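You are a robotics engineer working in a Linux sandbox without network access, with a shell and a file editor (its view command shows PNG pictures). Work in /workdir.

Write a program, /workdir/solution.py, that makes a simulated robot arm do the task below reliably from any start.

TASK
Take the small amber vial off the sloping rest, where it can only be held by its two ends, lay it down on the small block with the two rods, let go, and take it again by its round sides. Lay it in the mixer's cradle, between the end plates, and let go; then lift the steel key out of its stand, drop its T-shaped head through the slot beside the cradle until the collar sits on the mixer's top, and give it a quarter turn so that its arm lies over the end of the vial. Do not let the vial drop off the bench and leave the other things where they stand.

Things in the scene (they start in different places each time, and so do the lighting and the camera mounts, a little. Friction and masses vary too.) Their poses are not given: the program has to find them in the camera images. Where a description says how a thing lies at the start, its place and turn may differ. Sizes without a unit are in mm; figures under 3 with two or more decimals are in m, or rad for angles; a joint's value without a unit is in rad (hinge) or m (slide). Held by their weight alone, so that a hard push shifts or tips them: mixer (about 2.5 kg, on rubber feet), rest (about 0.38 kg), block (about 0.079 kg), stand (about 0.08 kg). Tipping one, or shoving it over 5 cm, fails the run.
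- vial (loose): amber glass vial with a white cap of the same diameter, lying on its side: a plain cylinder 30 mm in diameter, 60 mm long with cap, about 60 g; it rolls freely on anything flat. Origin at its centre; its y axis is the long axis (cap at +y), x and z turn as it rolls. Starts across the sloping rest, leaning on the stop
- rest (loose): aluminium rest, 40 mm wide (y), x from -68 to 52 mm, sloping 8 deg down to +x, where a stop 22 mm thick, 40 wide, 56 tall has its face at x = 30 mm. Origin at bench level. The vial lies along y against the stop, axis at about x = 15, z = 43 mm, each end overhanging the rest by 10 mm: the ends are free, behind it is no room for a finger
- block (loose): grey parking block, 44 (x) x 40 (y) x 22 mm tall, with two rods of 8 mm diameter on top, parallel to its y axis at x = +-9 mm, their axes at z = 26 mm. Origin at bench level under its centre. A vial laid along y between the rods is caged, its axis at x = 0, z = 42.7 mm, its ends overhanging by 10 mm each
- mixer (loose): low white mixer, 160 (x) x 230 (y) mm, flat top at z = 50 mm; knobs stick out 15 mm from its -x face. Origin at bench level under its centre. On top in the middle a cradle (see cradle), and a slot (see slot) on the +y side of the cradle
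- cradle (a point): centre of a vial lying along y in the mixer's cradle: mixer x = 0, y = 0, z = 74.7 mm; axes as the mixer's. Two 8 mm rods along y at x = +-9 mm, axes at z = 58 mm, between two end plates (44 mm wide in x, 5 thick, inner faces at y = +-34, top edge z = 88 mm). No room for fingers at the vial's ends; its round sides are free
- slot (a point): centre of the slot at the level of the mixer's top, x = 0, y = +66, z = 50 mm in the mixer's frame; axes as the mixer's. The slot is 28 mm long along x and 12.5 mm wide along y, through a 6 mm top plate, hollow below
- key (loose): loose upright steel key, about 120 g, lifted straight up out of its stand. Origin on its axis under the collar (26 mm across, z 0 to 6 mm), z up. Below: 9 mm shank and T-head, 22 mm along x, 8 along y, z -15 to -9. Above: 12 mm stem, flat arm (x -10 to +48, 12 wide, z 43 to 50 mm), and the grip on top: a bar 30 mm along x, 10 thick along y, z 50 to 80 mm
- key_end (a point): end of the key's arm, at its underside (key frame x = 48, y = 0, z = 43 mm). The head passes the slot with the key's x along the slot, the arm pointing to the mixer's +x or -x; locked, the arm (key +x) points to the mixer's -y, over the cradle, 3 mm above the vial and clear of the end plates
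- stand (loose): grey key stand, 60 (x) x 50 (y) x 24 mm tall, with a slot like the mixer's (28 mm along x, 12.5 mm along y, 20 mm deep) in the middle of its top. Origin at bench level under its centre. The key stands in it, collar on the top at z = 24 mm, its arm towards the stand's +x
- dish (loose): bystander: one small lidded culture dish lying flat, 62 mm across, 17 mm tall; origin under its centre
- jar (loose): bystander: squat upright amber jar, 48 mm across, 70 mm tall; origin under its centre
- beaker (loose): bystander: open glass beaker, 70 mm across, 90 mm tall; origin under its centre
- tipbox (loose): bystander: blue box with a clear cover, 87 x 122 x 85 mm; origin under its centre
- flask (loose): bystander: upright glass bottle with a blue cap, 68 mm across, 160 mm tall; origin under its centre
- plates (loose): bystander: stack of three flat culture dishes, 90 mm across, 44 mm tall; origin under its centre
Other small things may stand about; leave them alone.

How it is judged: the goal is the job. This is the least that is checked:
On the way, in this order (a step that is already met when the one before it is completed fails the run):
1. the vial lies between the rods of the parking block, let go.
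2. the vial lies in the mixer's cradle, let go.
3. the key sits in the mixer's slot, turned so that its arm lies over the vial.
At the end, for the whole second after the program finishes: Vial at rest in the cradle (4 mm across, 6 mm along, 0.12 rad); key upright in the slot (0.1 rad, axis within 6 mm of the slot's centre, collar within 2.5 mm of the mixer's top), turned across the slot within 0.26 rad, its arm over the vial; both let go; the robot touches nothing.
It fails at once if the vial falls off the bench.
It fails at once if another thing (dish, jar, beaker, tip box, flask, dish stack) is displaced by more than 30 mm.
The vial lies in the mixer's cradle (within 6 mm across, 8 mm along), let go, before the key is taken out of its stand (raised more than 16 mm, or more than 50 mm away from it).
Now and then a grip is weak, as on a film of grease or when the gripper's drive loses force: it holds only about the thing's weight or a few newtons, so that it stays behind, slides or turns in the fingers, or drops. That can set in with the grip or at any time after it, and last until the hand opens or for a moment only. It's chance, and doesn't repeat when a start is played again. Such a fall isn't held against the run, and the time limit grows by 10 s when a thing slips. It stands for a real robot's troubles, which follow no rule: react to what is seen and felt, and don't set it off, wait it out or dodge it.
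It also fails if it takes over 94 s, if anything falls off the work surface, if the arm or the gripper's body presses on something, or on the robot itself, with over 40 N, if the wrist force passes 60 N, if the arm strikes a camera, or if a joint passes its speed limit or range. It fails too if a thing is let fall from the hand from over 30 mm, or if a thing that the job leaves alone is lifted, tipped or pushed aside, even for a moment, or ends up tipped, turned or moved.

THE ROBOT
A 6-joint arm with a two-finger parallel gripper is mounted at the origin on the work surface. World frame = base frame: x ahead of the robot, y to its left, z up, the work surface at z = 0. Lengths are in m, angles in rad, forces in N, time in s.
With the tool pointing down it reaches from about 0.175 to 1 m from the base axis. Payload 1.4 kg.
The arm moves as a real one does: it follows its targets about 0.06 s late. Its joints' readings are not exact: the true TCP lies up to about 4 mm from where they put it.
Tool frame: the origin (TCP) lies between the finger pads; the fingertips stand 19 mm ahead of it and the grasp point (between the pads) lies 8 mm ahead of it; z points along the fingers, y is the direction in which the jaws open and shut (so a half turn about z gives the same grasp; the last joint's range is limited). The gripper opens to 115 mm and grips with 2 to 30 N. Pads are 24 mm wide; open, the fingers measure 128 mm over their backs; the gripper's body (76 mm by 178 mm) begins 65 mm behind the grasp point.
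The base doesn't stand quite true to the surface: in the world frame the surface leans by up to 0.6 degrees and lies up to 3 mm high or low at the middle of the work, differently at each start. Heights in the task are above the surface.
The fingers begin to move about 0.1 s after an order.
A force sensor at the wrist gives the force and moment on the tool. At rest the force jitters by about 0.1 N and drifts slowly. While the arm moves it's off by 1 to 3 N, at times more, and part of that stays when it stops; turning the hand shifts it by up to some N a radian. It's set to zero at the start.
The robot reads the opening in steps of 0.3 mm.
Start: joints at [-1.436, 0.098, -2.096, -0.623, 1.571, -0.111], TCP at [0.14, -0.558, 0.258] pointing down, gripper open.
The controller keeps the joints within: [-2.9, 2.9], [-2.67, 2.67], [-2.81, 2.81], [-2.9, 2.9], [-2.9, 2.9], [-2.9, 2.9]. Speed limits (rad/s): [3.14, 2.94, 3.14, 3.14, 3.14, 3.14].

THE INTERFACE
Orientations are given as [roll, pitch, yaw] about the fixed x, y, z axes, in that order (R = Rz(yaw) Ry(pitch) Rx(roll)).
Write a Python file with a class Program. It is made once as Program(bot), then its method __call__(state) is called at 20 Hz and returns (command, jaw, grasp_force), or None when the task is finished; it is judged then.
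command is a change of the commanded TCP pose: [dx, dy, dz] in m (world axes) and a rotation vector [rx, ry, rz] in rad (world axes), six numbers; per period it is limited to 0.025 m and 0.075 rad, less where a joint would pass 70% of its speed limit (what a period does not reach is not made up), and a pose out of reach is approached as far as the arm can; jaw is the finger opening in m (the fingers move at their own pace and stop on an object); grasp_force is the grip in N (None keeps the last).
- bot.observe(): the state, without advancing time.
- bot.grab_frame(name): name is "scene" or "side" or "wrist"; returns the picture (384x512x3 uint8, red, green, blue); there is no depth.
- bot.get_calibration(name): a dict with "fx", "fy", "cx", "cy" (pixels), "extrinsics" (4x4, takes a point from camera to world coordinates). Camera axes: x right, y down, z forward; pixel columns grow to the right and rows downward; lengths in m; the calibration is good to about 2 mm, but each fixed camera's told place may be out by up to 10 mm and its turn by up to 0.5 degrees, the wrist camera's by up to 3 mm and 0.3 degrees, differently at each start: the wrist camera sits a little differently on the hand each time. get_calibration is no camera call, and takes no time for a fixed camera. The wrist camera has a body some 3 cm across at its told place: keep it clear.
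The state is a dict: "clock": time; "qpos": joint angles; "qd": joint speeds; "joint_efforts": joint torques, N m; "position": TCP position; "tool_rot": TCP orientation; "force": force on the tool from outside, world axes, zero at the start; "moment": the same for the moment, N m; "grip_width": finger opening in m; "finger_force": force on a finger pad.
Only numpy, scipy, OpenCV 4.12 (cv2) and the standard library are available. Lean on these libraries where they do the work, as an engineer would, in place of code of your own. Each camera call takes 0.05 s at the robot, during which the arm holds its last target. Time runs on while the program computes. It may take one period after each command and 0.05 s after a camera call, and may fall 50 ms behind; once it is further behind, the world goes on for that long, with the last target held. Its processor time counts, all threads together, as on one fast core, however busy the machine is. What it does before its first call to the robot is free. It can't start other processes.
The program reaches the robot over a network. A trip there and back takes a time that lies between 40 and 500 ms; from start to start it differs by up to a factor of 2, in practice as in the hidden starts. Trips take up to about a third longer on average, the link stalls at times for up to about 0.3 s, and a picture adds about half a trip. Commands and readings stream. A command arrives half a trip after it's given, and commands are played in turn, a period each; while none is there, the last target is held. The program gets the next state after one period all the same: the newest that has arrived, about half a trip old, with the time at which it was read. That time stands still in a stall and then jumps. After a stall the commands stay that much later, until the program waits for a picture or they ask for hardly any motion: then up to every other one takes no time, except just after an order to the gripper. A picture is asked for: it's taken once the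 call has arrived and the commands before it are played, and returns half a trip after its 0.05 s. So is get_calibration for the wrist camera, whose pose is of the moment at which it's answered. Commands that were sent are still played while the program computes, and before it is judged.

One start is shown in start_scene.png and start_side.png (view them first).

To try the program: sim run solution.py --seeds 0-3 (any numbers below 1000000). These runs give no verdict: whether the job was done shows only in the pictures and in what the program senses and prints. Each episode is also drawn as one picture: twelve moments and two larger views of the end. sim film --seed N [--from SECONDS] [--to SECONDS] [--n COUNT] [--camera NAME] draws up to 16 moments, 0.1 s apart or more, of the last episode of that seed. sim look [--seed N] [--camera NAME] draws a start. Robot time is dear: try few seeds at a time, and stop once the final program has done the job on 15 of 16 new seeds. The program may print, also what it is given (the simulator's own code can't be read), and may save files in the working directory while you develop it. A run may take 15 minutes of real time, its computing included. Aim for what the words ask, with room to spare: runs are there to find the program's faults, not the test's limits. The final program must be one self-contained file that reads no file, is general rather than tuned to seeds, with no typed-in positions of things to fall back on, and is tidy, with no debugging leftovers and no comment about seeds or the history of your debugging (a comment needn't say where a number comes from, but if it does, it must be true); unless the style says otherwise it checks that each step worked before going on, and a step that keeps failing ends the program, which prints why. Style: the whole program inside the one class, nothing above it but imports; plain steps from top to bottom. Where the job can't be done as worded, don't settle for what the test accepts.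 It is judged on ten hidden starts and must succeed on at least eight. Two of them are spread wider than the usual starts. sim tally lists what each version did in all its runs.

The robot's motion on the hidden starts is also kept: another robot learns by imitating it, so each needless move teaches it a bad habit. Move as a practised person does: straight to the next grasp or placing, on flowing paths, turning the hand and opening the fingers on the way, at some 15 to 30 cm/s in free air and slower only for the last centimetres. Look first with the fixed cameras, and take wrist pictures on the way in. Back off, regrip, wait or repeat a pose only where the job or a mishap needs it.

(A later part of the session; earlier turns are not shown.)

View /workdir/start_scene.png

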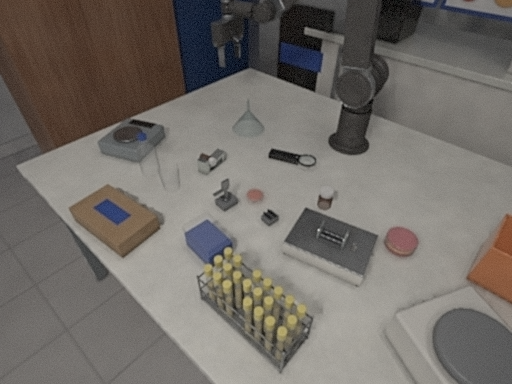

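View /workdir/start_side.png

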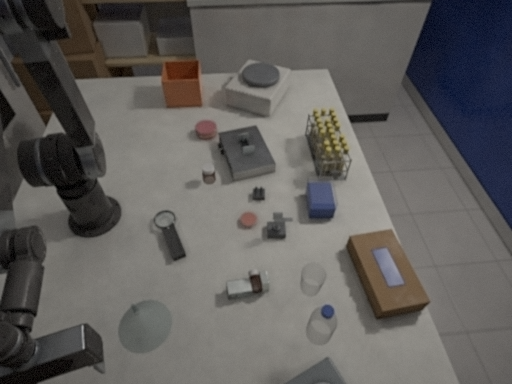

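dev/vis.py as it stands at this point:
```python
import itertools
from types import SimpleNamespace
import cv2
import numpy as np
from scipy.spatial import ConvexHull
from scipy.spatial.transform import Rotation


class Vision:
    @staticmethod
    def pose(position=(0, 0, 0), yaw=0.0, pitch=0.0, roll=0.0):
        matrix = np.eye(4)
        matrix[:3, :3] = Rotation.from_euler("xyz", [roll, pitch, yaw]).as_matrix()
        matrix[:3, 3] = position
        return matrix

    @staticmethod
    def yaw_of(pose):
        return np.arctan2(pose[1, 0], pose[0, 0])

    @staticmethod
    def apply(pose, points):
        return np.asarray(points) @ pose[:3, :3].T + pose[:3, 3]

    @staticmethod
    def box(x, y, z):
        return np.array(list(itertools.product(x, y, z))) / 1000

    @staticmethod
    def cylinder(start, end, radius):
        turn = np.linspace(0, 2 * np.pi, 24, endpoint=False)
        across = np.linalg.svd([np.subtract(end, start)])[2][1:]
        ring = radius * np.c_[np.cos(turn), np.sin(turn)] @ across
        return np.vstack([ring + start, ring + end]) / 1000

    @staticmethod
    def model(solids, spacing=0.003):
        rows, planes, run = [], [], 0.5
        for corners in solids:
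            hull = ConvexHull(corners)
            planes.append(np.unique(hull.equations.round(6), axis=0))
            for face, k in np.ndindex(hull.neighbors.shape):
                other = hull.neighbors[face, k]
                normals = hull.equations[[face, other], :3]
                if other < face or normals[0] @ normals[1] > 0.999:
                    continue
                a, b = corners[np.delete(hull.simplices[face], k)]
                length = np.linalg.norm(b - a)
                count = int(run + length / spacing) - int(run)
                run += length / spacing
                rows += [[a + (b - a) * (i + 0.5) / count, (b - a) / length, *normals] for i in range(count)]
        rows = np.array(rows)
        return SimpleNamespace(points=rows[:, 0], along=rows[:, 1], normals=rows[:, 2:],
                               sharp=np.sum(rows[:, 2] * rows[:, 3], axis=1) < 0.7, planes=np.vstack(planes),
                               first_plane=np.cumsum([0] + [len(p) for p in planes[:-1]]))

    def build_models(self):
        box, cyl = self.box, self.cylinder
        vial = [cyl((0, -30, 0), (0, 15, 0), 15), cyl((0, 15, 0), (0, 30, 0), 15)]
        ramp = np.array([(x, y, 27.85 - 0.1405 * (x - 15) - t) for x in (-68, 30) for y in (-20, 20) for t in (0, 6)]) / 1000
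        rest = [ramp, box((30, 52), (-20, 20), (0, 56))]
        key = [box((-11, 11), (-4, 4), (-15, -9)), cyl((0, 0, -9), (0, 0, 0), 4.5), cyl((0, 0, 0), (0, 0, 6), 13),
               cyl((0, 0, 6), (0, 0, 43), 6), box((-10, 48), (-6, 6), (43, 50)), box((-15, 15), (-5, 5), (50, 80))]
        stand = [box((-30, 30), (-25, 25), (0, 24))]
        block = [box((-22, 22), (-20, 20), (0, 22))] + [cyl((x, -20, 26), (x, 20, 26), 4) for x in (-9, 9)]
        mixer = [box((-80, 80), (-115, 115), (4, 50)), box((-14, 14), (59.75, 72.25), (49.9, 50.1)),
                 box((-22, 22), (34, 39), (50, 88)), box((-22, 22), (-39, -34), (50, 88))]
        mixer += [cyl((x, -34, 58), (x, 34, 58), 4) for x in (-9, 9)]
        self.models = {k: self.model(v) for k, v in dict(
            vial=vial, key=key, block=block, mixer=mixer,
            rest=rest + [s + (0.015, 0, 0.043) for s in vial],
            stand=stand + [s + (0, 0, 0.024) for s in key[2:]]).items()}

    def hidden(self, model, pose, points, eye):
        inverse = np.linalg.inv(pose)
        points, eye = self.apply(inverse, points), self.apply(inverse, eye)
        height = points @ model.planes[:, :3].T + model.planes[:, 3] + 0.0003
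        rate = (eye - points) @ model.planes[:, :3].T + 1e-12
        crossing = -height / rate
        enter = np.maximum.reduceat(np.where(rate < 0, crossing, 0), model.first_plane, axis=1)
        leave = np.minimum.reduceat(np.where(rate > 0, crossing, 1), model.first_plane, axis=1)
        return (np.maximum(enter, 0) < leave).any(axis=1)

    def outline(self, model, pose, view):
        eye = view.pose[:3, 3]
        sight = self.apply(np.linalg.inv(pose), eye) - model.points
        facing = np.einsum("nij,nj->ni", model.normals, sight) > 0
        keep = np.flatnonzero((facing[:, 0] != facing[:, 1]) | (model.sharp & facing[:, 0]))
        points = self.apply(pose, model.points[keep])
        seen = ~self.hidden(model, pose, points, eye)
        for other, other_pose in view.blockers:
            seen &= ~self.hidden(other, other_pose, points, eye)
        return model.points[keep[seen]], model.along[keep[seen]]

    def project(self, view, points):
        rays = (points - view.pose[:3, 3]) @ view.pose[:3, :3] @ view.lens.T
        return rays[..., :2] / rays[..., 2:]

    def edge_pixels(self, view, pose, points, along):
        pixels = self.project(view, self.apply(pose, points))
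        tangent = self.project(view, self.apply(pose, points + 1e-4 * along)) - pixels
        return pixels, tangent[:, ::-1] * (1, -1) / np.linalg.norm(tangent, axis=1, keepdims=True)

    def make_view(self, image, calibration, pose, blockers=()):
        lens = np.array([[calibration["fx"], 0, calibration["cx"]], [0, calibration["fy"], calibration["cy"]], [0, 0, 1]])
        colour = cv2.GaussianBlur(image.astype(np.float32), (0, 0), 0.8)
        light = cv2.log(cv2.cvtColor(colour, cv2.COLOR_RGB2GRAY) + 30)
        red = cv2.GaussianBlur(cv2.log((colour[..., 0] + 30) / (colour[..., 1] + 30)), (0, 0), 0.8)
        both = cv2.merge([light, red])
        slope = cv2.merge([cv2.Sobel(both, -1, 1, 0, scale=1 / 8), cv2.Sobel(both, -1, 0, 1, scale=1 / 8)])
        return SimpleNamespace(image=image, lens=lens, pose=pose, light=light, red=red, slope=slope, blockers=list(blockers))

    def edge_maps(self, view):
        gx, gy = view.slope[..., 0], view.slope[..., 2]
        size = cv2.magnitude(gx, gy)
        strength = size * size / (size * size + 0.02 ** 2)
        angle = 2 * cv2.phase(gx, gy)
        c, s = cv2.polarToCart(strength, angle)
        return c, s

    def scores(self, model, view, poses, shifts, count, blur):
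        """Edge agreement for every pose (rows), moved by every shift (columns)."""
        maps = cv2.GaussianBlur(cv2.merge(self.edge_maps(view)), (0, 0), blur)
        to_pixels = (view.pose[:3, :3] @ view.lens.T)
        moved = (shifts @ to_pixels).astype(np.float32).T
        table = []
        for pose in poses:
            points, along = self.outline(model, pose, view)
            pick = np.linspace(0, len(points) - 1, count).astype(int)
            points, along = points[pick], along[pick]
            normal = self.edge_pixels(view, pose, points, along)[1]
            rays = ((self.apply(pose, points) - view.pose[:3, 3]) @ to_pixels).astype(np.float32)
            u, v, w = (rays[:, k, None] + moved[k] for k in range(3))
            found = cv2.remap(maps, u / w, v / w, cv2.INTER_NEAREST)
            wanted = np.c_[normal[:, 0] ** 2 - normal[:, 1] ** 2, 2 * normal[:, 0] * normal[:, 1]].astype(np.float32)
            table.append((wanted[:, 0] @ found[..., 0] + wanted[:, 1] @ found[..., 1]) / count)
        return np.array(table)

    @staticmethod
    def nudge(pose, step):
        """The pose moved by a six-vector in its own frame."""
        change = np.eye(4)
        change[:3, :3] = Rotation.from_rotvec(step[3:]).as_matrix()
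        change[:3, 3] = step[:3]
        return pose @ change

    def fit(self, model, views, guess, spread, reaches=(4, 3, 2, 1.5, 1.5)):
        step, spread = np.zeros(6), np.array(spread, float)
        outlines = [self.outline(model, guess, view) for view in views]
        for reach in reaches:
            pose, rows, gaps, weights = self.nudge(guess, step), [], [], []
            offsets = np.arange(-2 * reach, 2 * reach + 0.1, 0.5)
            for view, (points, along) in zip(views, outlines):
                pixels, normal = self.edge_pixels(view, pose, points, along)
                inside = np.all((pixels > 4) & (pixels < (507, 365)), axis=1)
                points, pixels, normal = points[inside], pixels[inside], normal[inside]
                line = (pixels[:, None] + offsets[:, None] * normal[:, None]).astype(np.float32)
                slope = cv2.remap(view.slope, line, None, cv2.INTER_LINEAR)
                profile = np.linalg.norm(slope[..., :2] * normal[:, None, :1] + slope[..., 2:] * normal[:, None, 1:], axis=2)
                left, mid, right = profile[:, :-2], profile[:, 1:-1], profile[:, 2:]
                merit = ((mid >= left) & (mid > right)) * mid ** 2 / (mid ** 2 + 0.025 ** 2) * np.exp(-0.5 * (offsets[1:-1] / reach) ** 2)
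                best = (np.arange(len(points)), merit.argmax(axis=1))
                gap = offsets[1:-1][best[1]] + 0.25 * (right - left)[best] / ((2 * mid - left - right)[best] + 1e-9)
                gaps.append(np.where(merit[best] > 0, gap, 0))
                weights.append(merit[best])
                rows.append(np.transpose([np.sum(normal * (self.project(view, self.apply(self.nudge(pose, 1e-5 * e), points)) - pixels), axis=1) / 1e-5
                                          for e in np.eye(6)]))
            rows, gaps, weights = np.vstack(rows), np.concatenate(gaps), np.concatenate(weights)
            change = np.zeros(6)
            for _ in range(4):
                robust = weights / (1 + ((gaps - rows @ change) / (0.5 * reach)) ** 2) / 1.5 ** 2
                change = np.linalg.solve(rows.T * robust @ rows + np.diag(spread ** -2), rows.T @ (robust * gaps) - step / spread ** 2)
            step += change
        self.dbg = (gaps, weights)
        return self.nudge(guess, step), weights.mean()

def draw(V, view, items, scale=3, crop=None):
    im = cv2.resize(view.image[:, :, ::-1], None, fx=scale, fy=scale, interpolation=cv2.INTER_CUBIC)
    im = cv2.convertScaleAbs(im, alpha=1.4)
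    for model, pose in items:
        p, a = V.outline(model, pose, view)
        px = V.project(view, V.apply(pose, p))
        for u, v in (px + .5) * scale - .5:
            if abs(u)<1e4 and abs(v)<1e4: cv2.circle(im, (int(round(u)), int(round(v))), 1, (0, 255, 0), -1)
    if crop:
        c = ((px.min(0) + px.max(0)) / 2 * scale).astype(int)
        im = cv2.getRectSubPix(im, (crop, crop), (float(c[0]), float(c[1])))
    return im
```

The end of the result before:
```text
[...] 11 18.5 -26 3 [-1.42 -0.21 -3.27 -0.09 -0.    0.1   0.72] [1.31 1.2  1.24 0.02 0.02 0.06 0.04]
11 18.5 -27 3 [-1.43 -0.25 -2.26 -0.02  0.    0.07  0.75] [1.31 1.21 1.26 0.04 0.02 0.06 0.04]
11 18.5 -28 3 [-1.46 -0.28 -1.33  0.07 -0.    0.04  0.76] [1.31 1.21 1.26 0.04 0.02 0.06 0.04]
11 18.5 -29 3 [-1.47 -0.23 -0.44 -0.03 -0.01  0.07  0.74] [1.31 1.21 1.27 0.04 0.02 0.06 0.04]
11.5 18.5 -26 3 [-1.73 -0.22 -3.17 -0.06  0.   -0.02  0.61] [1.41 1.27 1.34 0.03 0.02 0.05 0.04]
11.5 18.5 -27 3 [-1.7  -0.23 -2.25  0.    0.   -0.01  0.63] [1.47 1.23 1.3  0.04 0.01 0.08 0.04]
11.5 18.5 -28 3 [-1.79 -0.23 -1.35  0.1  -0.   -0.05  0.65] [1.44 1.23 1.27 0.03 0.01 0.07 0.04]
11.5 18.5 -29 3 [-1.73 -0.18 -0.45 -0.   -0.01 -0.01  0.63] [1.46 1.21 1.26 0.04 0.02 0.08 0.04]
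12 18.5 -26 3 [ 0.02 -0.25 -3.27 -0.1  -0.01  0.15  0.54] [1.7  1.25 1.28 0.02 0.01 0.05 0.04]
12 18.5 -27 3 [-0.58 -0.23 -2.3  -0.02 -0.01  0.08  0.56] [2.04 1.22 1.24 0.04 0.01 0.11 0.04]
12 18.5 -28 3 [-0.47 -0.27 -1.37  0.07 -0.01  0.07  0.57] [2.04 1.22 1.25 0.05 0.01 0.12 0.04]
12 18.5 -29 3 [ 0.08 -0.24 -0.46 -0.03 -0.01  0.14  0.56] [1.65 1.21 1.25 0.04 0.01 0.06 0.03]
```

```bash
cd /workdir; cat > dev/t4.py <<'E'
import sys;sys.path.insert(0,'dev')
from vis import *
import pickle,time
np.set_printoptions(suppress=True)
V=Vision();V.build_models()
def T(st): return V.pose(st['position'],*st['tool_rot'][::-1])
vs,l=pickle.load(open('data/tour_13.pkl','rb'))
d=pickle.load(open('data/start_13.pkl','rb'))
mount=np.linalg.inv(T(d['state']))@d['wrist'][1]['extrinsics']
for im,c,st in [(*d['wrist'],d['state'])]+vs:
    view=V.make_view(im,c,mount); w=st['grip_width']*500
    m=V.model([V.box((-10.75,10.75),(k*w,k*(w+3)),(-28,18.5)) for k in (-1,1)],0.001)
    g=np.arange(-.0045,.0046,.00075);sh=np.array([(a,b,c) for a in g for b in g for c in g])
    S=V.scores(m,view,[np.eye(4)],sh,150,1.0)[0]
    F,q=V.fit(m,[view],V.pose(sh[S.argmax()]),[.003]*3+[.003]*3,(2,1.5,1.5,1))
    print(round(w,1),(F[:3,3]*1000).round(2),q.round(2), ((np.linalg.inv(T(st))@c['extrinsics']-mount)[:3,3]*1000).round(2))
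    if w>57: F0=F
G=dict(rest=(.412,-.115,-.61),block=(.634,-.221,.315),stand=(.523,-.338,-.085),mixer=(.63,.159,-.115))
for corr in [np.eye(4),np.linalg.inv(F0)]:
 print()
 views=[V.make_view(im,c,c['extrinsics']@np.linalg.inv(mount)@corr@mount) for im,c,st in vs]
 for name,idx in [('rest',[0,1,2]),('block',[3,4,5]),('stand',[0,4,5]),('mixer',[6,7])]:
  for i in idx:
    x,y,w=G[name]
    poses=[V.pose((x,y,0),w)]
    g=np.arange(-.01,.011,.001);sh=np.array([(a,b,0) for a in g for b in g])
    S=V.scores(V.models[name],views[i],poses,sh,120,1.0)
    a,b=np.unravel_index(S.argmax(),S.shape);P=poses[a].copy();P[:3,3]+=sh[b]
    F,q=V.fit(V.models[name],[views[i]],P,[.005,.005,.004,.01,.01,.1])
    print(name,i,(F[:3,3]*1000).round(1),np.degrees(Rotation.from_matrix(F[:3,:3]).as_euler('xyz')).round(2),round(q,2),V.dbg[0].std().round(2))
E
OMP_NUM_THREADS=1 python3 dev/t4.py
```

```text
57.6 [-1.    1.35 -2.32] 0.8 [0. 0. 0.]
57.4 [-0.86  1.35 -2.49] 0.79 [ 0.05  0.21 -0.11]
57.4 [-0.74  1.36 -2.47] 0.81 [ 0.04 -0.04 -0.3 ]
57.4 [-0.76  1.31 -2.48] 0.73 [-0.02 -0.02  0.02]
30.0 [-1.23  1.35 -2.02] 0.88 [-0.07 -0.05  0.13]
30.0 [-1.26  1.35 -2.  ] 0.88 [ 0.16 -0.29  0.29]
30.0 [-1.18  1.3  -2.01] 0.87 [-0.01 -0.01 -0.02]
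14.9 [-1.38  1.38 -1.71] 0.82 [-0.01 -0.03  0.03]
14.9 [-1.39  1.39 -1.53] 0.83 [-0.   -0.18  0.15]

rest 0 [ 411.5 -114.4   -1.9] [  0.4    0.16 -35.18] 0.7 0.86
rest 1 [ 411.  -114.1   -0.9] [  0.13   0.1  -34.64] 0.75 0.76
rest 2 [ 415.5 -116.3   -0.8] [  0.5   -0.33 -35.51] 0.67 0.98
block 3 [ 632.9 -221.7   -0.3] [-0.08 -0.08 18.  ] 0.84 0.53
block 4 [ 634.5 -218.    -5.1] [-0.04 -0.03 18.11] 0.73 0.91
block 5 [ 638.4 -220.4   -3.3] [-0.06  0.05 18.36] 0.68 0.84
stand 0 [ 522.4 -339.8    1.5] [-0.19 -0.05 -5.15] 0.78 0.74
stand 4 [ 522.5 -337.5    0.3] [-0.21  0.09 -4.79] 0.71 0.75
stand 5 [ 524.8 -338.1    1.4] [-0.13  0.15 -5.02] 0.76 0.71
mixer 6 [632.1 159.7   3.2] [ 0.25 -0.51 -6.61] 0.73 0.73
mixer 7 [628.7 158.7   3. ] [-0.1   0.02 -6.56] 0.74 0.67

rest 0 [ 412.6 -113.6   -3.7] [  0.43   0.21 -35.08] 0.7 0.89
rest 1 [ 412.4 -113.4   -3.1] [  0.13   0.07 -34.48] 0.74 0.76
rest 2 [ 414.6 -114.3   -1.7] [  0.6   -0.17 -35.32] 0.66 0.97
block 3 [ 633.8 -220.3   -2.1] [-0.08 -0.07 18.11] 0.84 0.53
block 4 [ 634.8 -217.    -6. ] [-0.06 -0.03 18.3 ] 0.72 0.92
block 5 [ 632.8 -220.9   -0.3] [ 0.01 -0.04 18.65] 0.67 1.0
stand 0 [ 523.9 -338.3   -0.4] [-0.24 -0.08 -4.99] 0.78 0.74
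stand 4 [ 523.4 -336.2   -1.7] [-0.21  0.08 -4.64] 0.71 0.74
stand 5 [ 523.7 -336.8   -0.6] [-0.16  0.16 -4.87] 0.76 0.71
mixer 6 [630.7 160.5   0.8] [ 0.26 -0.49 -6.46] 0.73 0.73
mixer 7 [629.6 160.1   0.5] [-0.08  0.01 -6.41] 0.74 0.67
```

```bash
cd /workdir; cat > dev/t5.py <<'E'
import sys;sys.path.insert(0,'dev')
from vis import *
import pickle,time
np.set_printoptions(suppress=True,linewidth=200)
cv2.setNumThreads(1)
V=Vision();V.build_models()
xs,ys=np.arange(.25,.85,.006),np.arange(-.5,.5,.006)
grid=np.array([(x-.55,y,0) for x in xs for y in ys])
def peaks(S,n=3):
    m=S.max(0).copy();out=[]
    for _ in range(n):
        i,j=np.unravel_index(m.argmax(),m.shape);out.append((m[i,j],xs[i],ys[j],S[:,i,j].argmax()))
        m[max(0,i-8):i+9,max(0,j-8):j+9]=-1
    return out
ims=[]
for s in range(int(sys.argv[1]),int(sys.argv[2])):
    d=pickle.load(open('data/start_%d.pkl'%s,'rb'))
    t=time.process_time()
    views=[V.make_view(d[n][0],d[n][1],d[n][1]['extrinsics']) for n in('scene','side')]
    items=[];txt=''
    for name,yaws in [('mixer',np.arange(-1.57,1.57,.08)),('rest',np.arange(-3.14,3.14,.157)),('stand',np.arange(-3.14,3.14,.26)),('block',np.arange(-1.57,1.57,.26))]:
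        poses=[V.pose((.55,0,0),w) for w in yaws]
        S=sum(np.array([cv2.dilate(a.reshape(len(xs),len(ys)),np.ones((5,5))) for a in V.scores(V.models[name],v,poses,grid,64,1.0)]) for v in views)/2
        p=peaks(S);txt+=' %s %.2f/%.2f (%.2f %.2f %.2f)'%(name,p[0][0],p[1][0],p[0][1],p[0][2],yaws[p[0][3]])
        items.append((V.models[name],V.pose((p[0][1],p[0][2],0),yaws[p[0][3]])))
    print(s,txt,round(time.process_time()-t,2))
    ims.append(draw(V,views[1],items,2)[160:700,300:780])
cv2.imwrite('m1.png',np.vstack([np.hstack(ims[i:i+4]) for i in range(0,len(ims),4)]))
E
OMP_NUM_THREADS=1 python3 dev/t5.py 0 16
```

View /workdir/m1.png

```text
0  mixer 0.46/0.22 (0.48 0.08 -0.21) rest 0.29/0.27 (0.53 -0.13 0.47) stand 0.28/0.24 (0.43 -0.38 -0.28) block 0.31/0.27 (0.52 0.20 -1.57) 2.82
1  mixer 0.41/0.21 (0.56 0.18 0.19) rest 0.40/0.27 (0.50 -0.01 -0.16) stand 0.30/0.23 (0.63 -0.19 -0.02) block 0.31/0.31 (0.29 -0.16 0.25) 2.78
2  mixer 0.51/0.29 (0.57 0.26 -0.21) rest 0.41/0.32 (0.67 -0.12 -0.16) stand 0.32/0.26 (0.48 0.00 0.24) block 0.38/0.31 (0.57 -0.27 -0.27) 2.71
3  mixer 0.51/0.24 (0.54 0.16 0.03) rest 0.44/0.27 (0.49 -0.34 -0.31) stand 0.37/0.27 (0.45 -0.10 -2.62) block 0.35/0.30 (0.56 -0.21 -0.01) 2.77
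4  mixer 0.49/0.22 (0.53 0.17 -0.21) rest 0.27/0.27 (0.41 -0.03 -0.47) stand 0.30/0.23 (0.57 -0.16 -0.02) block 0.34/0.28 (0.59 -0.27 -0.01) 2.99
5  mixer 0.50/0.26 (0.48 0.28 -0.13) rest 0.32/0.27 (0.48 0.30 1.57) stand 0.39/0.28 (0.40 -0.20 -2.62) block 0.32/0.31 (0.51 0.37 -1.57) 2.7
6  mixer 0.52/0.28 (0.50 0.29 -0.05) rest 0.39/0.29 (0.62 -0.25 -0.16) stand 0.32/0.25 (0.41 0.01 0.24) block 0.37/0.31 (0.54 -0.13 0.25) 2.84
7  mixer 0.49/0.22 (0.51 0.15 -0.13) rest 0.37/0.25 (0.50 -0.37 0.16) stand 0.31/0.27 (0.39 -0.15 -0.02) block 0.30/0.27 (0.65 -0.09 -0.27) 2.55
8  mixer 0.44/0.21 (0.53 0.21 0.11) rest 0.36/0.29 (0.60 -0.13 -0.16) stand 0.33/0.22 (0.44 -0.11 -0.02) block 0.34/0.31 (0.54 -0.33 -0.27) 2.54
9  mixer 0.48/0.24 (0.63 0.08 0.11) rest 0.30/0.27 (0.53 -0.13 0.47) stand 0.31/0.24 (0.52 -0.36 -2.88) block 0.30/0.30 (0.54 -0.13 0.51) 2.91
10  mixer 0.44/0.25 (0.57 0.26 -0.13) rest 0.29/0.26 (0.55 -0.03 0.79) stand 0.39/0.21 (0.44 -0.03 0.50) block 0.30/0.29 (0.38 0.11 0.25) 2.72
11  mixer 0.42/0.25 (0.48 0.11 -0.21) rest 0.30/0.28 (0.54 -0.38 -0.78) stand 0.30/0.22 (0.60 -0.22 0.24) block 0.34/0.29 (0.49 -0.07 -0.01) 2.86
12  mixer 0.40/0.22 (0.48 0.33 -0.13) rest 0.38/0.24 (0.54 -0.14 -0.63) stand 0.31/0.26 (0.57 -0.01 -0.02) block 0.35/0.32 (0.46 -0.22 -0.01) 2.66
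13  mixer 0.50/0.25 (0.62 0.15 -0.13) rest 0.38/0.29 (0.39 -0.12 -0.63) stand 0.30/0.25 (0.51 -0.34 -0.02) block 0.41/0.32 (0.62 -0.23 0.25) 2.75
14  mixer 0.39/0.23 (0.65 0.13 0.19) rest 0.32/0.24 (0.56 -0.22 0.16) stand 0.27/0.24 (0.53 -0.14 3.10) block 0.37/0.29 (0.59 -0.31 -0.53) 2.86
15  mixer 0.43/0.26 (0.54 0.32 -0.21) rest 0.35/0.27 (0.63 -0.14 0.16) stand 0.33/0.26 (0.48 -0.15 0.50) block 0.38/0.29 (0.42 -0.03 0.51) 2.54
```

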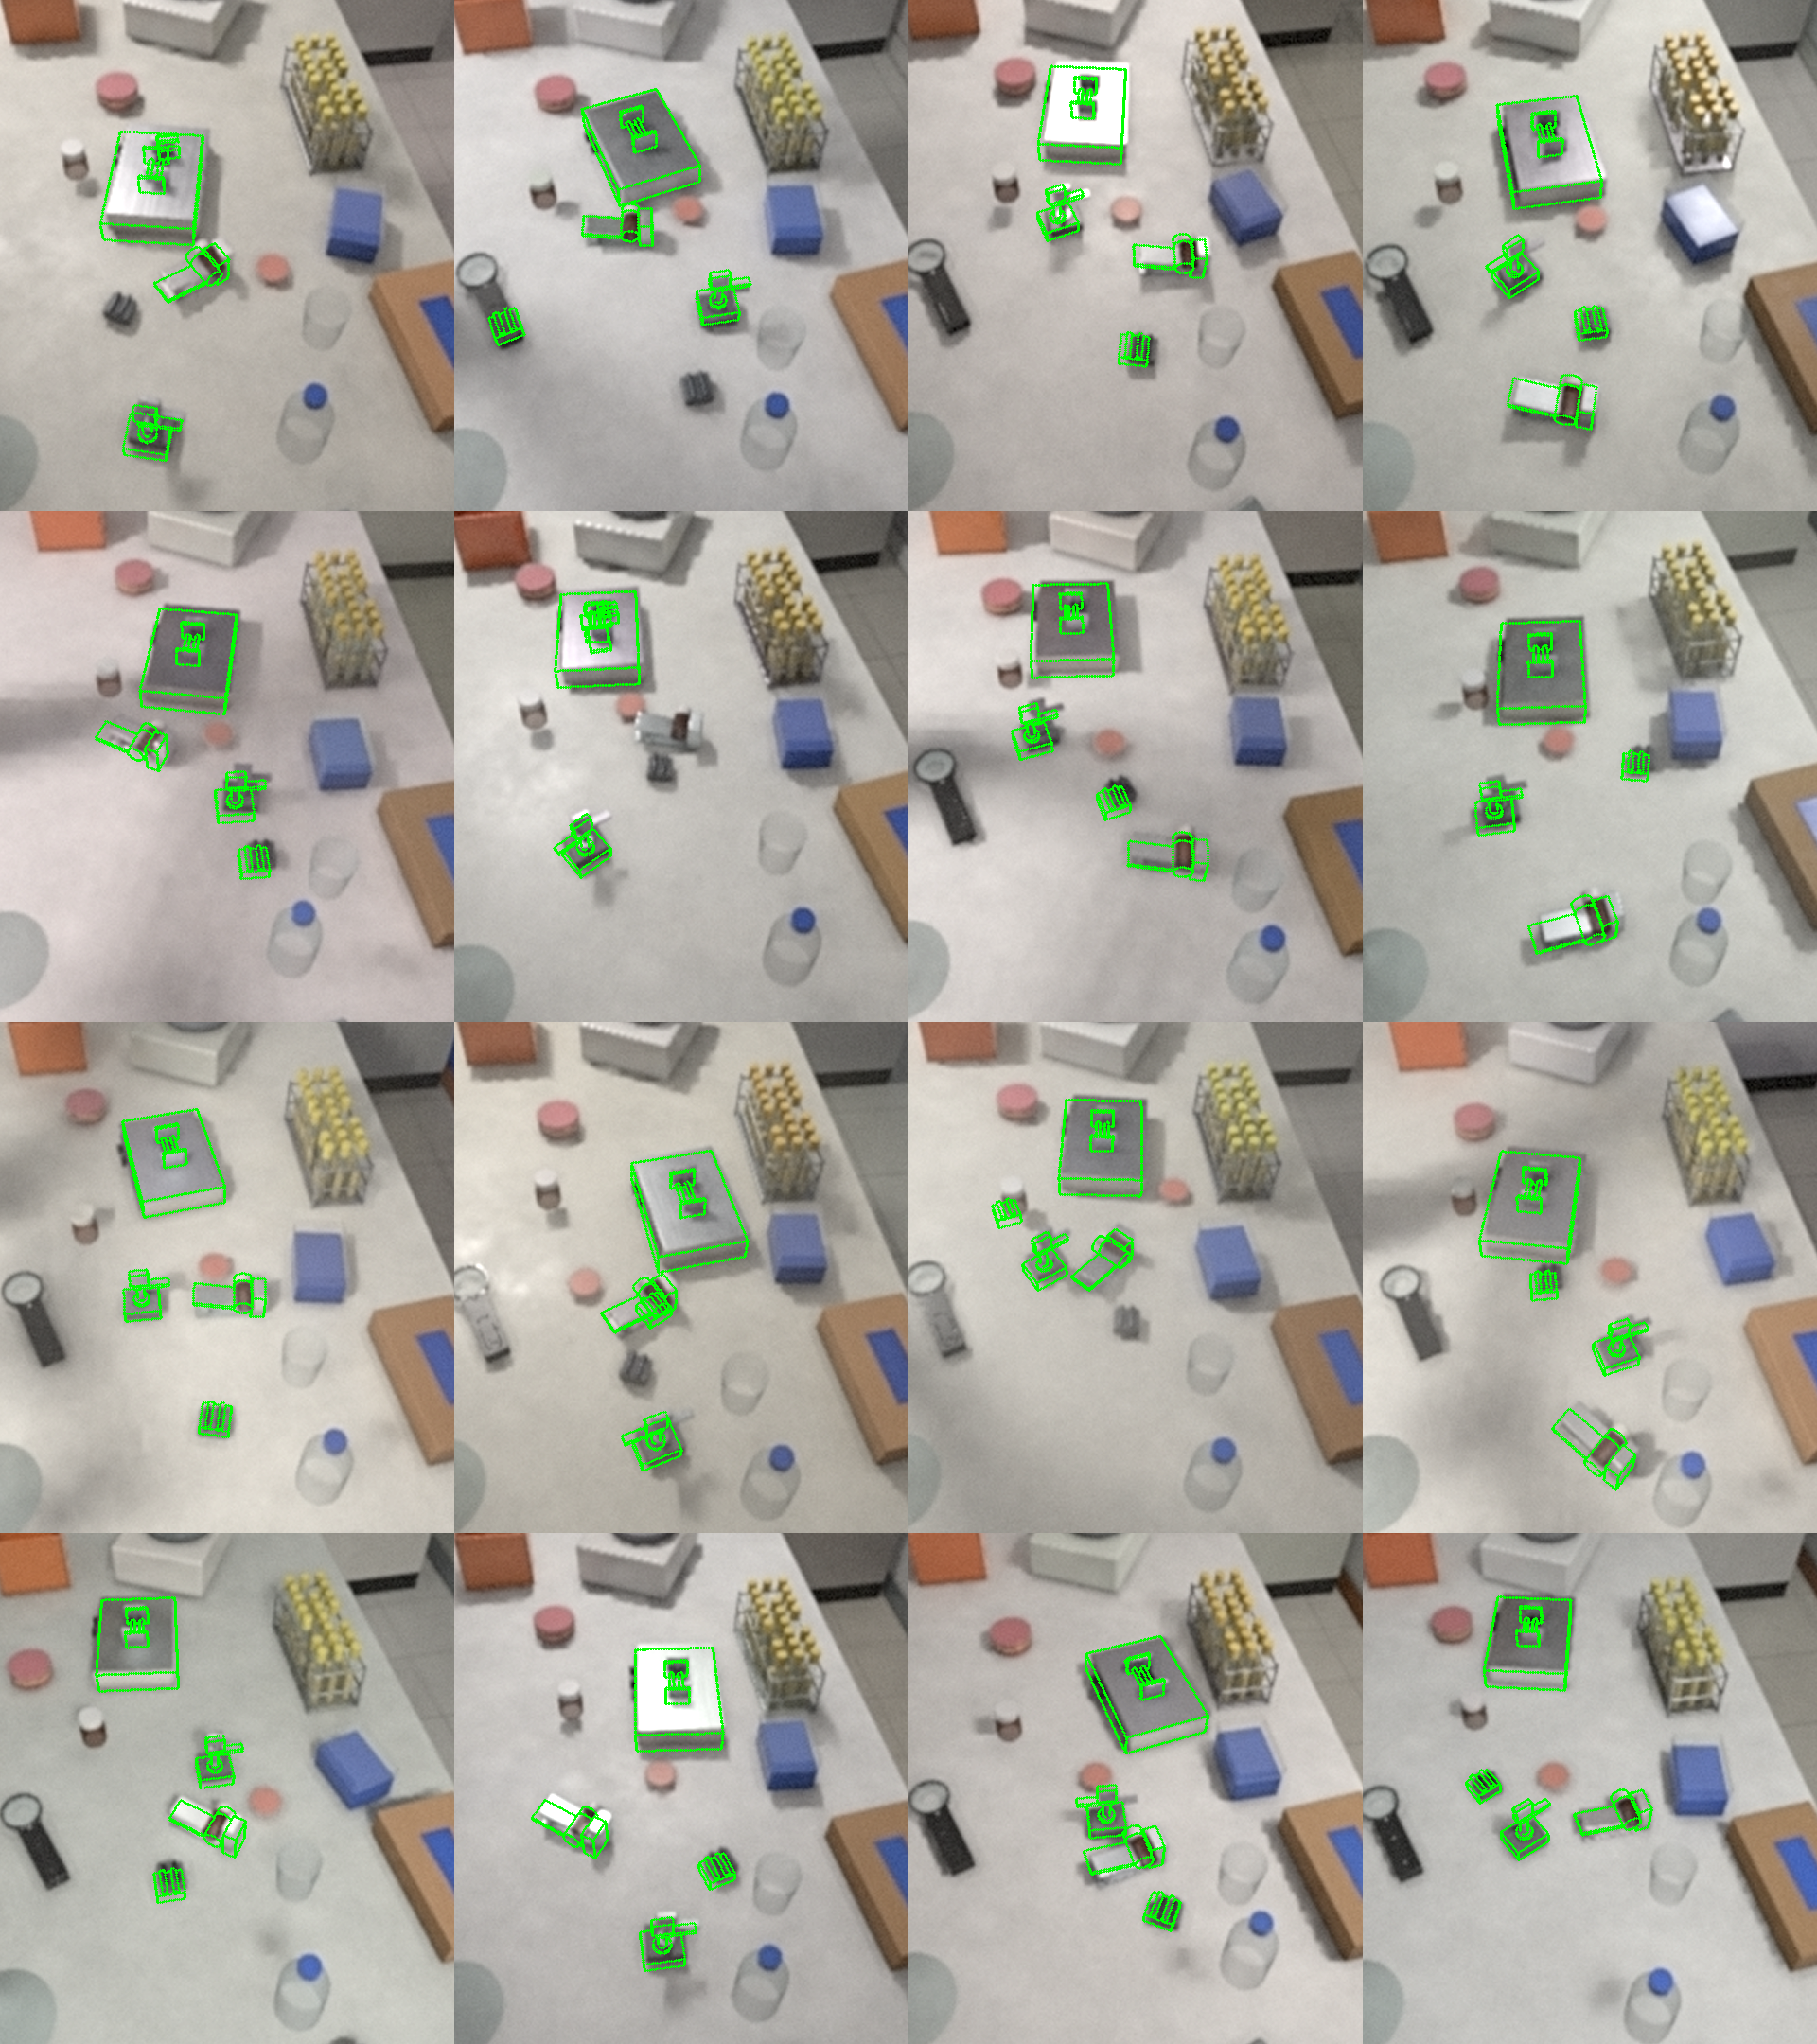

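```bash
cd /workdir; python3 - <<'E'
s=open('dev/vis.py').read()
a=s.index('    def edge_maps');b=s.index('    @staticmethod\n    def nudge')
new='''    def scores(self, model, view, poses, shifts, count=64):
        """How well the picture's edges agree with the model at every pose (rows), moved by every shift (columns)."""
        to_pixels = view.pose[:3, :3] @ view.lens.T
        moved = (shifts @ to_pixels).astype(np.float32).T
        table = np.zeros((len(poses), len(shifts)))
        for row, pose in zip(table, poses):
            points, along = self.outline(model, pose, view)
            if len(points) < 10:
                continue
            pick = np.linspace(0, len(points) - 1, count).astype(int)
            normal = self.edge_pixels(view, pose, points[pick], along[pick])[1].astype(np.float32)
            rays = ((self.apply(pose, points[pick]) - view.pose[:3, 3]) @ to_pixels).astype(np.float32)
            u, v, w = (rays[:, k, None] + moved[k] for k in range(3))
            found = cv2.remap(view.edges, u / w, v / w, cv2.INTER_NEAREST)
            row += ((normal[:, 0] ** 2 - normal[:, 1] ** 2) @ found[..., 0] + 2 * normal.prod(axis=1) @ found[..., 1]) / count
        return table

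    def search(self, model, views, poses, shifts, count=64):
        table = sum(self.scores(model, view, poses, shifts, count) for view in views) / len(views)
        row, column = np.unravel_index(table.argmax(), table.shape)
        return self.pose(shifts[column]) @ poses[row], table.max()

    @staticmethod
    def grid(reach, step, heights=(0,)):
        ticks = np.arange(-reach, reach + step / 2, step)
        return np.array(list(itertools.product(ticks, ticks, heights)))

    def sample(self, view, picture, points):
        pixels = self.project(view, points).astype(np.float32)
        return cv2.remap(picture, pixels.reshape(-1, pixels.shape[-2], 2), None, cv2.INTER_LINEAR).reshape(pixels.shape[:-1])

    def shades(self, view):
        small = cv2.resize(view.image, None, fx=0.25, fy=0.25, interpolation=cv2.INTER_AREA)
        bench = cv2.resize(cv2.medianBlur(small, 15), view.light.shape[::-1]).astype(np.float32)
        ratio = cv2.log((cv2.GaussianBlur(view.image, (0, 0), 1.0).astype(np.float32) + 10) / (bench + 10))
        dark = np.clip(-ratio[..., 1] / 0.35, 0, 1)
        tint = np.abs(ratio[..., 0] - ratio[..., 2])
        return dict(amber=dark * np.clip((ratio[..., 0] - ratio[..., 1] - 0.08) / 0.2, 0, 1),
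                    grey=dark * np.clip(2 - tint / 0.12, 0, 1))

    def survey(self, views):
        ahead = np.array([0.55, 0, 0])
        area = self.grid(0.5, 0.014)
        area = area[np.abs(area[:, 0]) < 0.28]
        turns = np.arange(-1.5, 1.55, 0.1)
        mixer = self.search(self.models["mixer"], views, [self.pose(ahead, t) for t in turns], area, 48)[0]
        seen = []
        for view in views:
            near = [mixer @ self.pose(yaw=t) for t in np.arange(-0.12, 0.13, 0.04)]
            pose = self.search(self.models["mixer"], [view], near, self.grid(0.03, 0.003))[0]
            seen.append(self.fit(self.models["mixer"], [view], pose, (0.01, 0.01, 1e-4, 1e-4, 1e-4, 0.05), (2, 1.5, 1))[0])
        middle = np.mean([pose[:3, 3] for pose in seen], axis=0)
        for view, pose in zip(views, seen):
            view.pose = self.pose(middle - pose[:3, 3]) @ view.pose
        self.places = {"mixer": self.pose(middle, np.mean([self.yaw_of(pose) for pose in seen]))}
        area = self.grid(0.5, 0.006).reshape(167+1, -1, 3)[37:130] + ahead
        shades = [self.shades(view) for view in views]
        taken = self.apply(np.linalg.inv(self.places["mixer"]), area)
        taken = (np.abs(taken[..., 0]) < 0.1) & (np.abs(taken[..., 1]) < 0.135)
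        self.dbg2 = {}
        for name, shade, height, inner, outer, turns in (("rest", "amber", 0.045, 3, 15, 40), ("stand", "grey", 0.015, 7, 19, 24), ("block", "grey", 0.015, 5, 15, 24)):
            maps = [self.sample(view, s[shade], area + (0, 0, height)) for view, s in zip(views, shades)]
            maps = [cv2.blur(m, (inner, inner)) - cv2.blur(m, (outer, outer)) for m in maps]
            cue = np.where(taken, -1, (np.mean(maps, axis=0) + np.min(maps, axis=0)) / 2)
            options = []
            for _ in range(4):
                spot = np.unravel_index(cue.argmax(), cue.shape)
                poses = [self.pose(area[spot], t) for t in np.linspace(-np.pi, np.pi, turns, endpoint=False)]
                if name != "rest": poses = poses[6:18]
                pose, score = self.search(self.models[name], views, poses, self.grid(0.018, 0.003))
                options.append((score + 0.4 * cue[spot], pose, score, cue[spot]))
                cue[np.linalg.norm(area - area[spot], axis=2) < 0.045] = -1
            options.sort(key=lambda o: -o[0])
            self.dbg2[name] = options
            self.places[name] = options[0][1]
            taken |= np.linalg.norm(area - options[0][1][:3, 3], axis=2) < 0.045

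'''
s=s[:a]+new+s[b:]
s=s.replace('''        return SimpleNamespace(image=image, lens''','''        size, angle = cv2.cartToPolar(slope[..., 0], slope[..., 2])
        edges = cv2.GaussianBlur(cv2.merge(cv2.polarToCart(size ** 2 / (size ** 2 + 0.02 ** 2), 2 * angle)), (0, 0), 1.0)
        return SimpleNamespace(edges=edges, image=image, lens''')
s=s.replace("rest=rest + [s + (0.015, 0, 0.043) for s in vial]","rest=[s - (0.015, 0, 0) for s in rest] + [s + (0, 0, 0.043) for s in vial]")
open('dev/vis.py','w').write(s)
E
cat > dev/t5.py <<'E'
import sys;sys.path.insert(0,'dev')
from vis import *
import pickle,time
cv2.setNumThreads(1)
V=Vision();V.build_models()
ims=[]
for s in range(int(sys.argv[1]),int(sys.argv[2])):
    d=pickle.load(open('data/start_%d.pkl'%s,'rb'))
    t=time.process_time()
    views=[V.make_view(d[n][0],d[n][1],d[n][1]['extrinsics']) for n in('scene','side')]
    V.survey(views);txt=''
    for n,o in V.dbg2.items():
        txt+=' | %s %.2f(%.2f %.2f) %.2f(%.2f %.2f) y%.2f'%(n,o[0][0],*o[0][2:],o[1][0],*o[1][2:],V.yaw_of(o[0][1]))
    print(s,txt,round(time.process_time()-t,2))
    ims.append(cv2.resize(draw(V,views[1],[(V.models[n],p) for n,p in V.places.items()],2)[160:700,300:780],None,fx=.55,fy=.55,interpolation=cv2.INTER_AREA))
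cv2.imwrite('m1.png',np.vstack([np.hstack(ims[i:i+8]) for i in range(0,len(ims),8)]))
E
OMP_NUM_THREADS=1 python3 dev/t5.py 0 32
```

View /workdir/m1.png

```text
0  | rest 0.34(0.27 0.17) 0.32(0.14 0.46) y0.31 | stand 0.52(0.32 0.50) 0.45(0.18 0.68) y-0.26 | block 0.49(0.28 0.52) 0.46(0.26 0.50) y-0.52 0.39
1  | rest 0.53(0.36 0.44) 0.34(0.14 0.50) y-0.16 | stand 0.49(0.29 0.49) 0.42(0.15 0.67) y0.00 | block 0.50(0.28 0.56) 0.39(0.19 0.50) y0.00 0.37
2  | rest 0.51(0.28 0.58) 0.32(0.12 0.49) y-0.16 | stand 0.40(0.26 0.36) 0.35(0.11 0.59) y0.26 | block 0.46(0.23 0.57) 0.40(0.27 0.34) y-0.26 0.39
3  | rest 0.56(0.46 0.25) 0.31(0.11 0.49) y-0.31 | stand 0.55(0.35 0.51) 0.46(0.19 0.68) y0.52 | block 0.59(0.37 0.55) 0.48(0.28 0.51) y0.00 0.41
4  | rest 0.30(0.14 0.40) 0.29(0.25 0.09) y2.36 | stand 0.51(0.31 0.50) 0.44(0.18 0.66) y0.00 | block 0.56(0.35 0.53) 0.44(0.25 0.47) y0.00 0.38
5  | rest 0.37(0.28 0.22) 0.27(0.20 0.16) y-0.31 | stand 0.50(0.32 0.45) 0.42(0.24 0.45) y0.26 | block 0.46(0.25 0.52) 0.45(0.27 0.46) y0.26 0.38
6  | rest 0.52(0.35 0.43) 0.29(0.17 0.30) y-0.16 | stand 0.56(0.36 0.51) 0.43(0.16 0.66) y0.26 | block 0.57(0.35 0.54) 0.50(0.30 0.50) y0.26 0.38
7  | rest 0.40(0.33 0.18) 0.31(0.12 0.48) y0.16 | stand 0.45(0.26 0.48) 0.40(0.22 0.44) y0.00 | block 0.47(0.28 0.47) 0.35(0.19 0.41) y-0.26 0.37
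8  | rest 0.24(0.13 0.26) 0.23(0.17 0.15) y-2.04 | stand 0.46(0.26 0.50) 0.46(0.19 0.67) y0.00 | block 0.57(0.36 0.51) 0.52(0.31 0.53) y-0.26 0.41
9  | rest 0.42(0.29 0.32) 0.33(0.19 0.37) y0.47 | stand 0.49(0.30 0.49) 0.43(0.16 0.66) y0.26 | block 0.48(0.26 0.54) 0.45(0.27 0.46) y-0.26 0.35
10  | rest 0.29(0.11 0.43) 0.26(0.12 0.34) y2.51 | stand 0.53(0.33 0.50) 0.40(0.13 0.68) y0.52 | block 0.53(0.31 0.55) 0.45(0.23 0.54) y0.52 0.4
11  | rest 0.37(0.28 0.23) 0.35(0.14 0.51) y-0.79 | stand 0.54(0.33 0.52) 0.45(0.19 0.67) y0.26 | block 0.56(0.34 0.55) 0.40(0.24 0.41) y0.00 0.38
12  | rest 0.32(0.25 0.16) 0.28(0.11 0.42) y-0.63 | stand 0.43(0.24 0.47) 0.40(0.23 0.44) y0.00 | block 0.48(0.27 0.52) 0.39(0.24 0.37) y0.00 0.36
13  | rest 0.34(0.15 0.49) 0.34(0.20 0.36) y2.36 | stand 0.50(0.31 0.49) 0.46(0.18 0.69) y0.00 | block 0.62(0.41 0.54) 0.47(0.25 0.54) y0.26 0.35
14  | rest 0.40(0.33 0.20) 0.31(0.12 0.47) y0.16 | stand 0.43(0.18 0.63) 0.41(0.23 0.43) y1.05 | block 0.45(0.30 0.38) 0.44(0.27 0.44) y0.79 0.38
15  | rest 0.37(0.25 0.28) 0.33(0.16 0.43) y0.00 | stand 0.46(0.26 0.49) 0.40(0.14 0.65) y0.26 | block 0.54(0.32 0.56) 0.50(0.29 0.53) y0.52 0.35
16  | rest 0.47(0.32 0.37) 0.31(0.11 0.50) y0.63 | stand 0.48(0.29 0.48) 0.42(0.15 0.66) y0.52 | block 0.55(0.31 0.60) 0.45(0.27 0.44) y0.26 0.35
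17  | rest 0.43(0.32 0.27) 0.32(0.12 0.49) y0.16 | stand 0.49(0.30 0.47) 0.40(0.15 0.62) y-0.52 | block 0.53(0.31 0.54) 0.46(0.26 0.51) y0.26 0.35
18  | rest 0.37(0.31 0.16) 0.28(0.19 0.22) y0.00 | stand 0.53(0.31 0.53) 0.39(0.14 0.63) y-0.52 | block 0.53(0.33 0.51) 0.47(0.28 0.47) y0.26 0.37
19  | rest 0.32(0.15 0.42) 0.30(0.11 0.48) y-1.88 | stand 0.53(0.34 0.45) 0.44(0.17 0.68) y0.26 | block 0.59(0.37 0.56) 0.47(0.29 0.45) y0.00 0.37
20  | rest 0.38(0.30 0.19) 0.24(0.14 0.25) y0.16 | stand 0.48(0.26 0.55) 0.46(0.18 0.71) y0.26 | block 0.57(0.34 0.56) 0.38(0.18 0.49) y-0.26 0.37
21  | rest 0.49(0.43 0.15) 0.34(0.15 0.49) y-0.63 | stand 0.51(0.31 0.50) 0.44(0.16 0.68) y0.26 | block 0.56(0.34 0.56) 0.43(0.26 0.43) y0.26 0.36
22  | rest 0.31(0.13 0.46) 0.30(0.14 0.39) y2.36 | stand 0.47(0.28 0.49) 0.45(0.17 0.69) y0.26 | block 0.53(0.31 0.55) 0.52(0.28 0.61) y1.05 0.35
23  | rest 0.47(0.39 0.18) 0.27(0.11 0.39) y-0.47 | stand 0.46(0.28 0.45) 0.43(0.16 0.66) y-0.26 | block 0.58(0.36 0.56) 0.47(0.29 0.43) y-0.26 0.36
24  | rest 0.33(0.14 0.48) 0.30(0.13 0.40) y2.36 | stand 0.49(0.32 0.43) 0.44(0.19 0.62) y0.26 | block 0.59(0.37 0.54) 0.47(0.24 0.57) y0.00 0.35
25  | rest 0.40(0.30 0.24) 0.29(0.11 0.45) y0.16 | stand 0.41(0.15 0.67) 0.38(0.20 0.46) y-1.05 | block 0.48(0.29 0.48) 0.46(0.30 0.40) y0.79 0.34
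26  | rest 0.53(0.35 0.44) 0.27(0.18 0.23) y-0.31 | stand 0.57(0.37 0.51) 0.42(0.16 0.64) y-0.26 | block 0.54(0.32 0.53) 0.41(0.26 0.39) y0.00 0.36
27  | rest 0.51(0.33 0.43) 0.33(0.11 0.54) y-0.79 | stand 0.44(0.25 0.47) 0.41(0.16 0.64) y-0.26 | block 0.49(0.27 0.55) 0.43(0.26 0.41) y-0.26 0.35
28  | rest 0.39(0.31 0.21) 0.29(0.11 0.43) y0.79 | stand 0.45(0.27 0.46) 0.43(0.15 0.68) y-0.26 | block 0.57(0.34 0.56) 0.38(0.24 0.35) y0.52 0.34
29  | rest 0.39(0.33 0.14) 0.32(0.16 0.42) y0.47 | stand 0.49(0.32 0.45) 0.46(0.19 0.67) y-0.26 | block 0.55(0.33 0.55) 0.45(0.27 0.45) y0.00 0.37
30  | rest 0.47(0.35 0.29) 0.32(0.13 0.49) y-0.31 | stand 0.49(0.30 0.46) 0.48(0.19 0.73) y0.26 | block 0.62(0.37 0.63) 0.40(0.23 0.40) y0.00 0.34
31  | rest 0.41(0.31 0.23) 0.30(0.12 0.44) y-0.31 | stand 0.49(0.21 0.70) 0.49(0.31 0.43) y-1.05 | block 0.43(0.27 0.40) 0.37(0.18 0.47) y0.52 0.36
```

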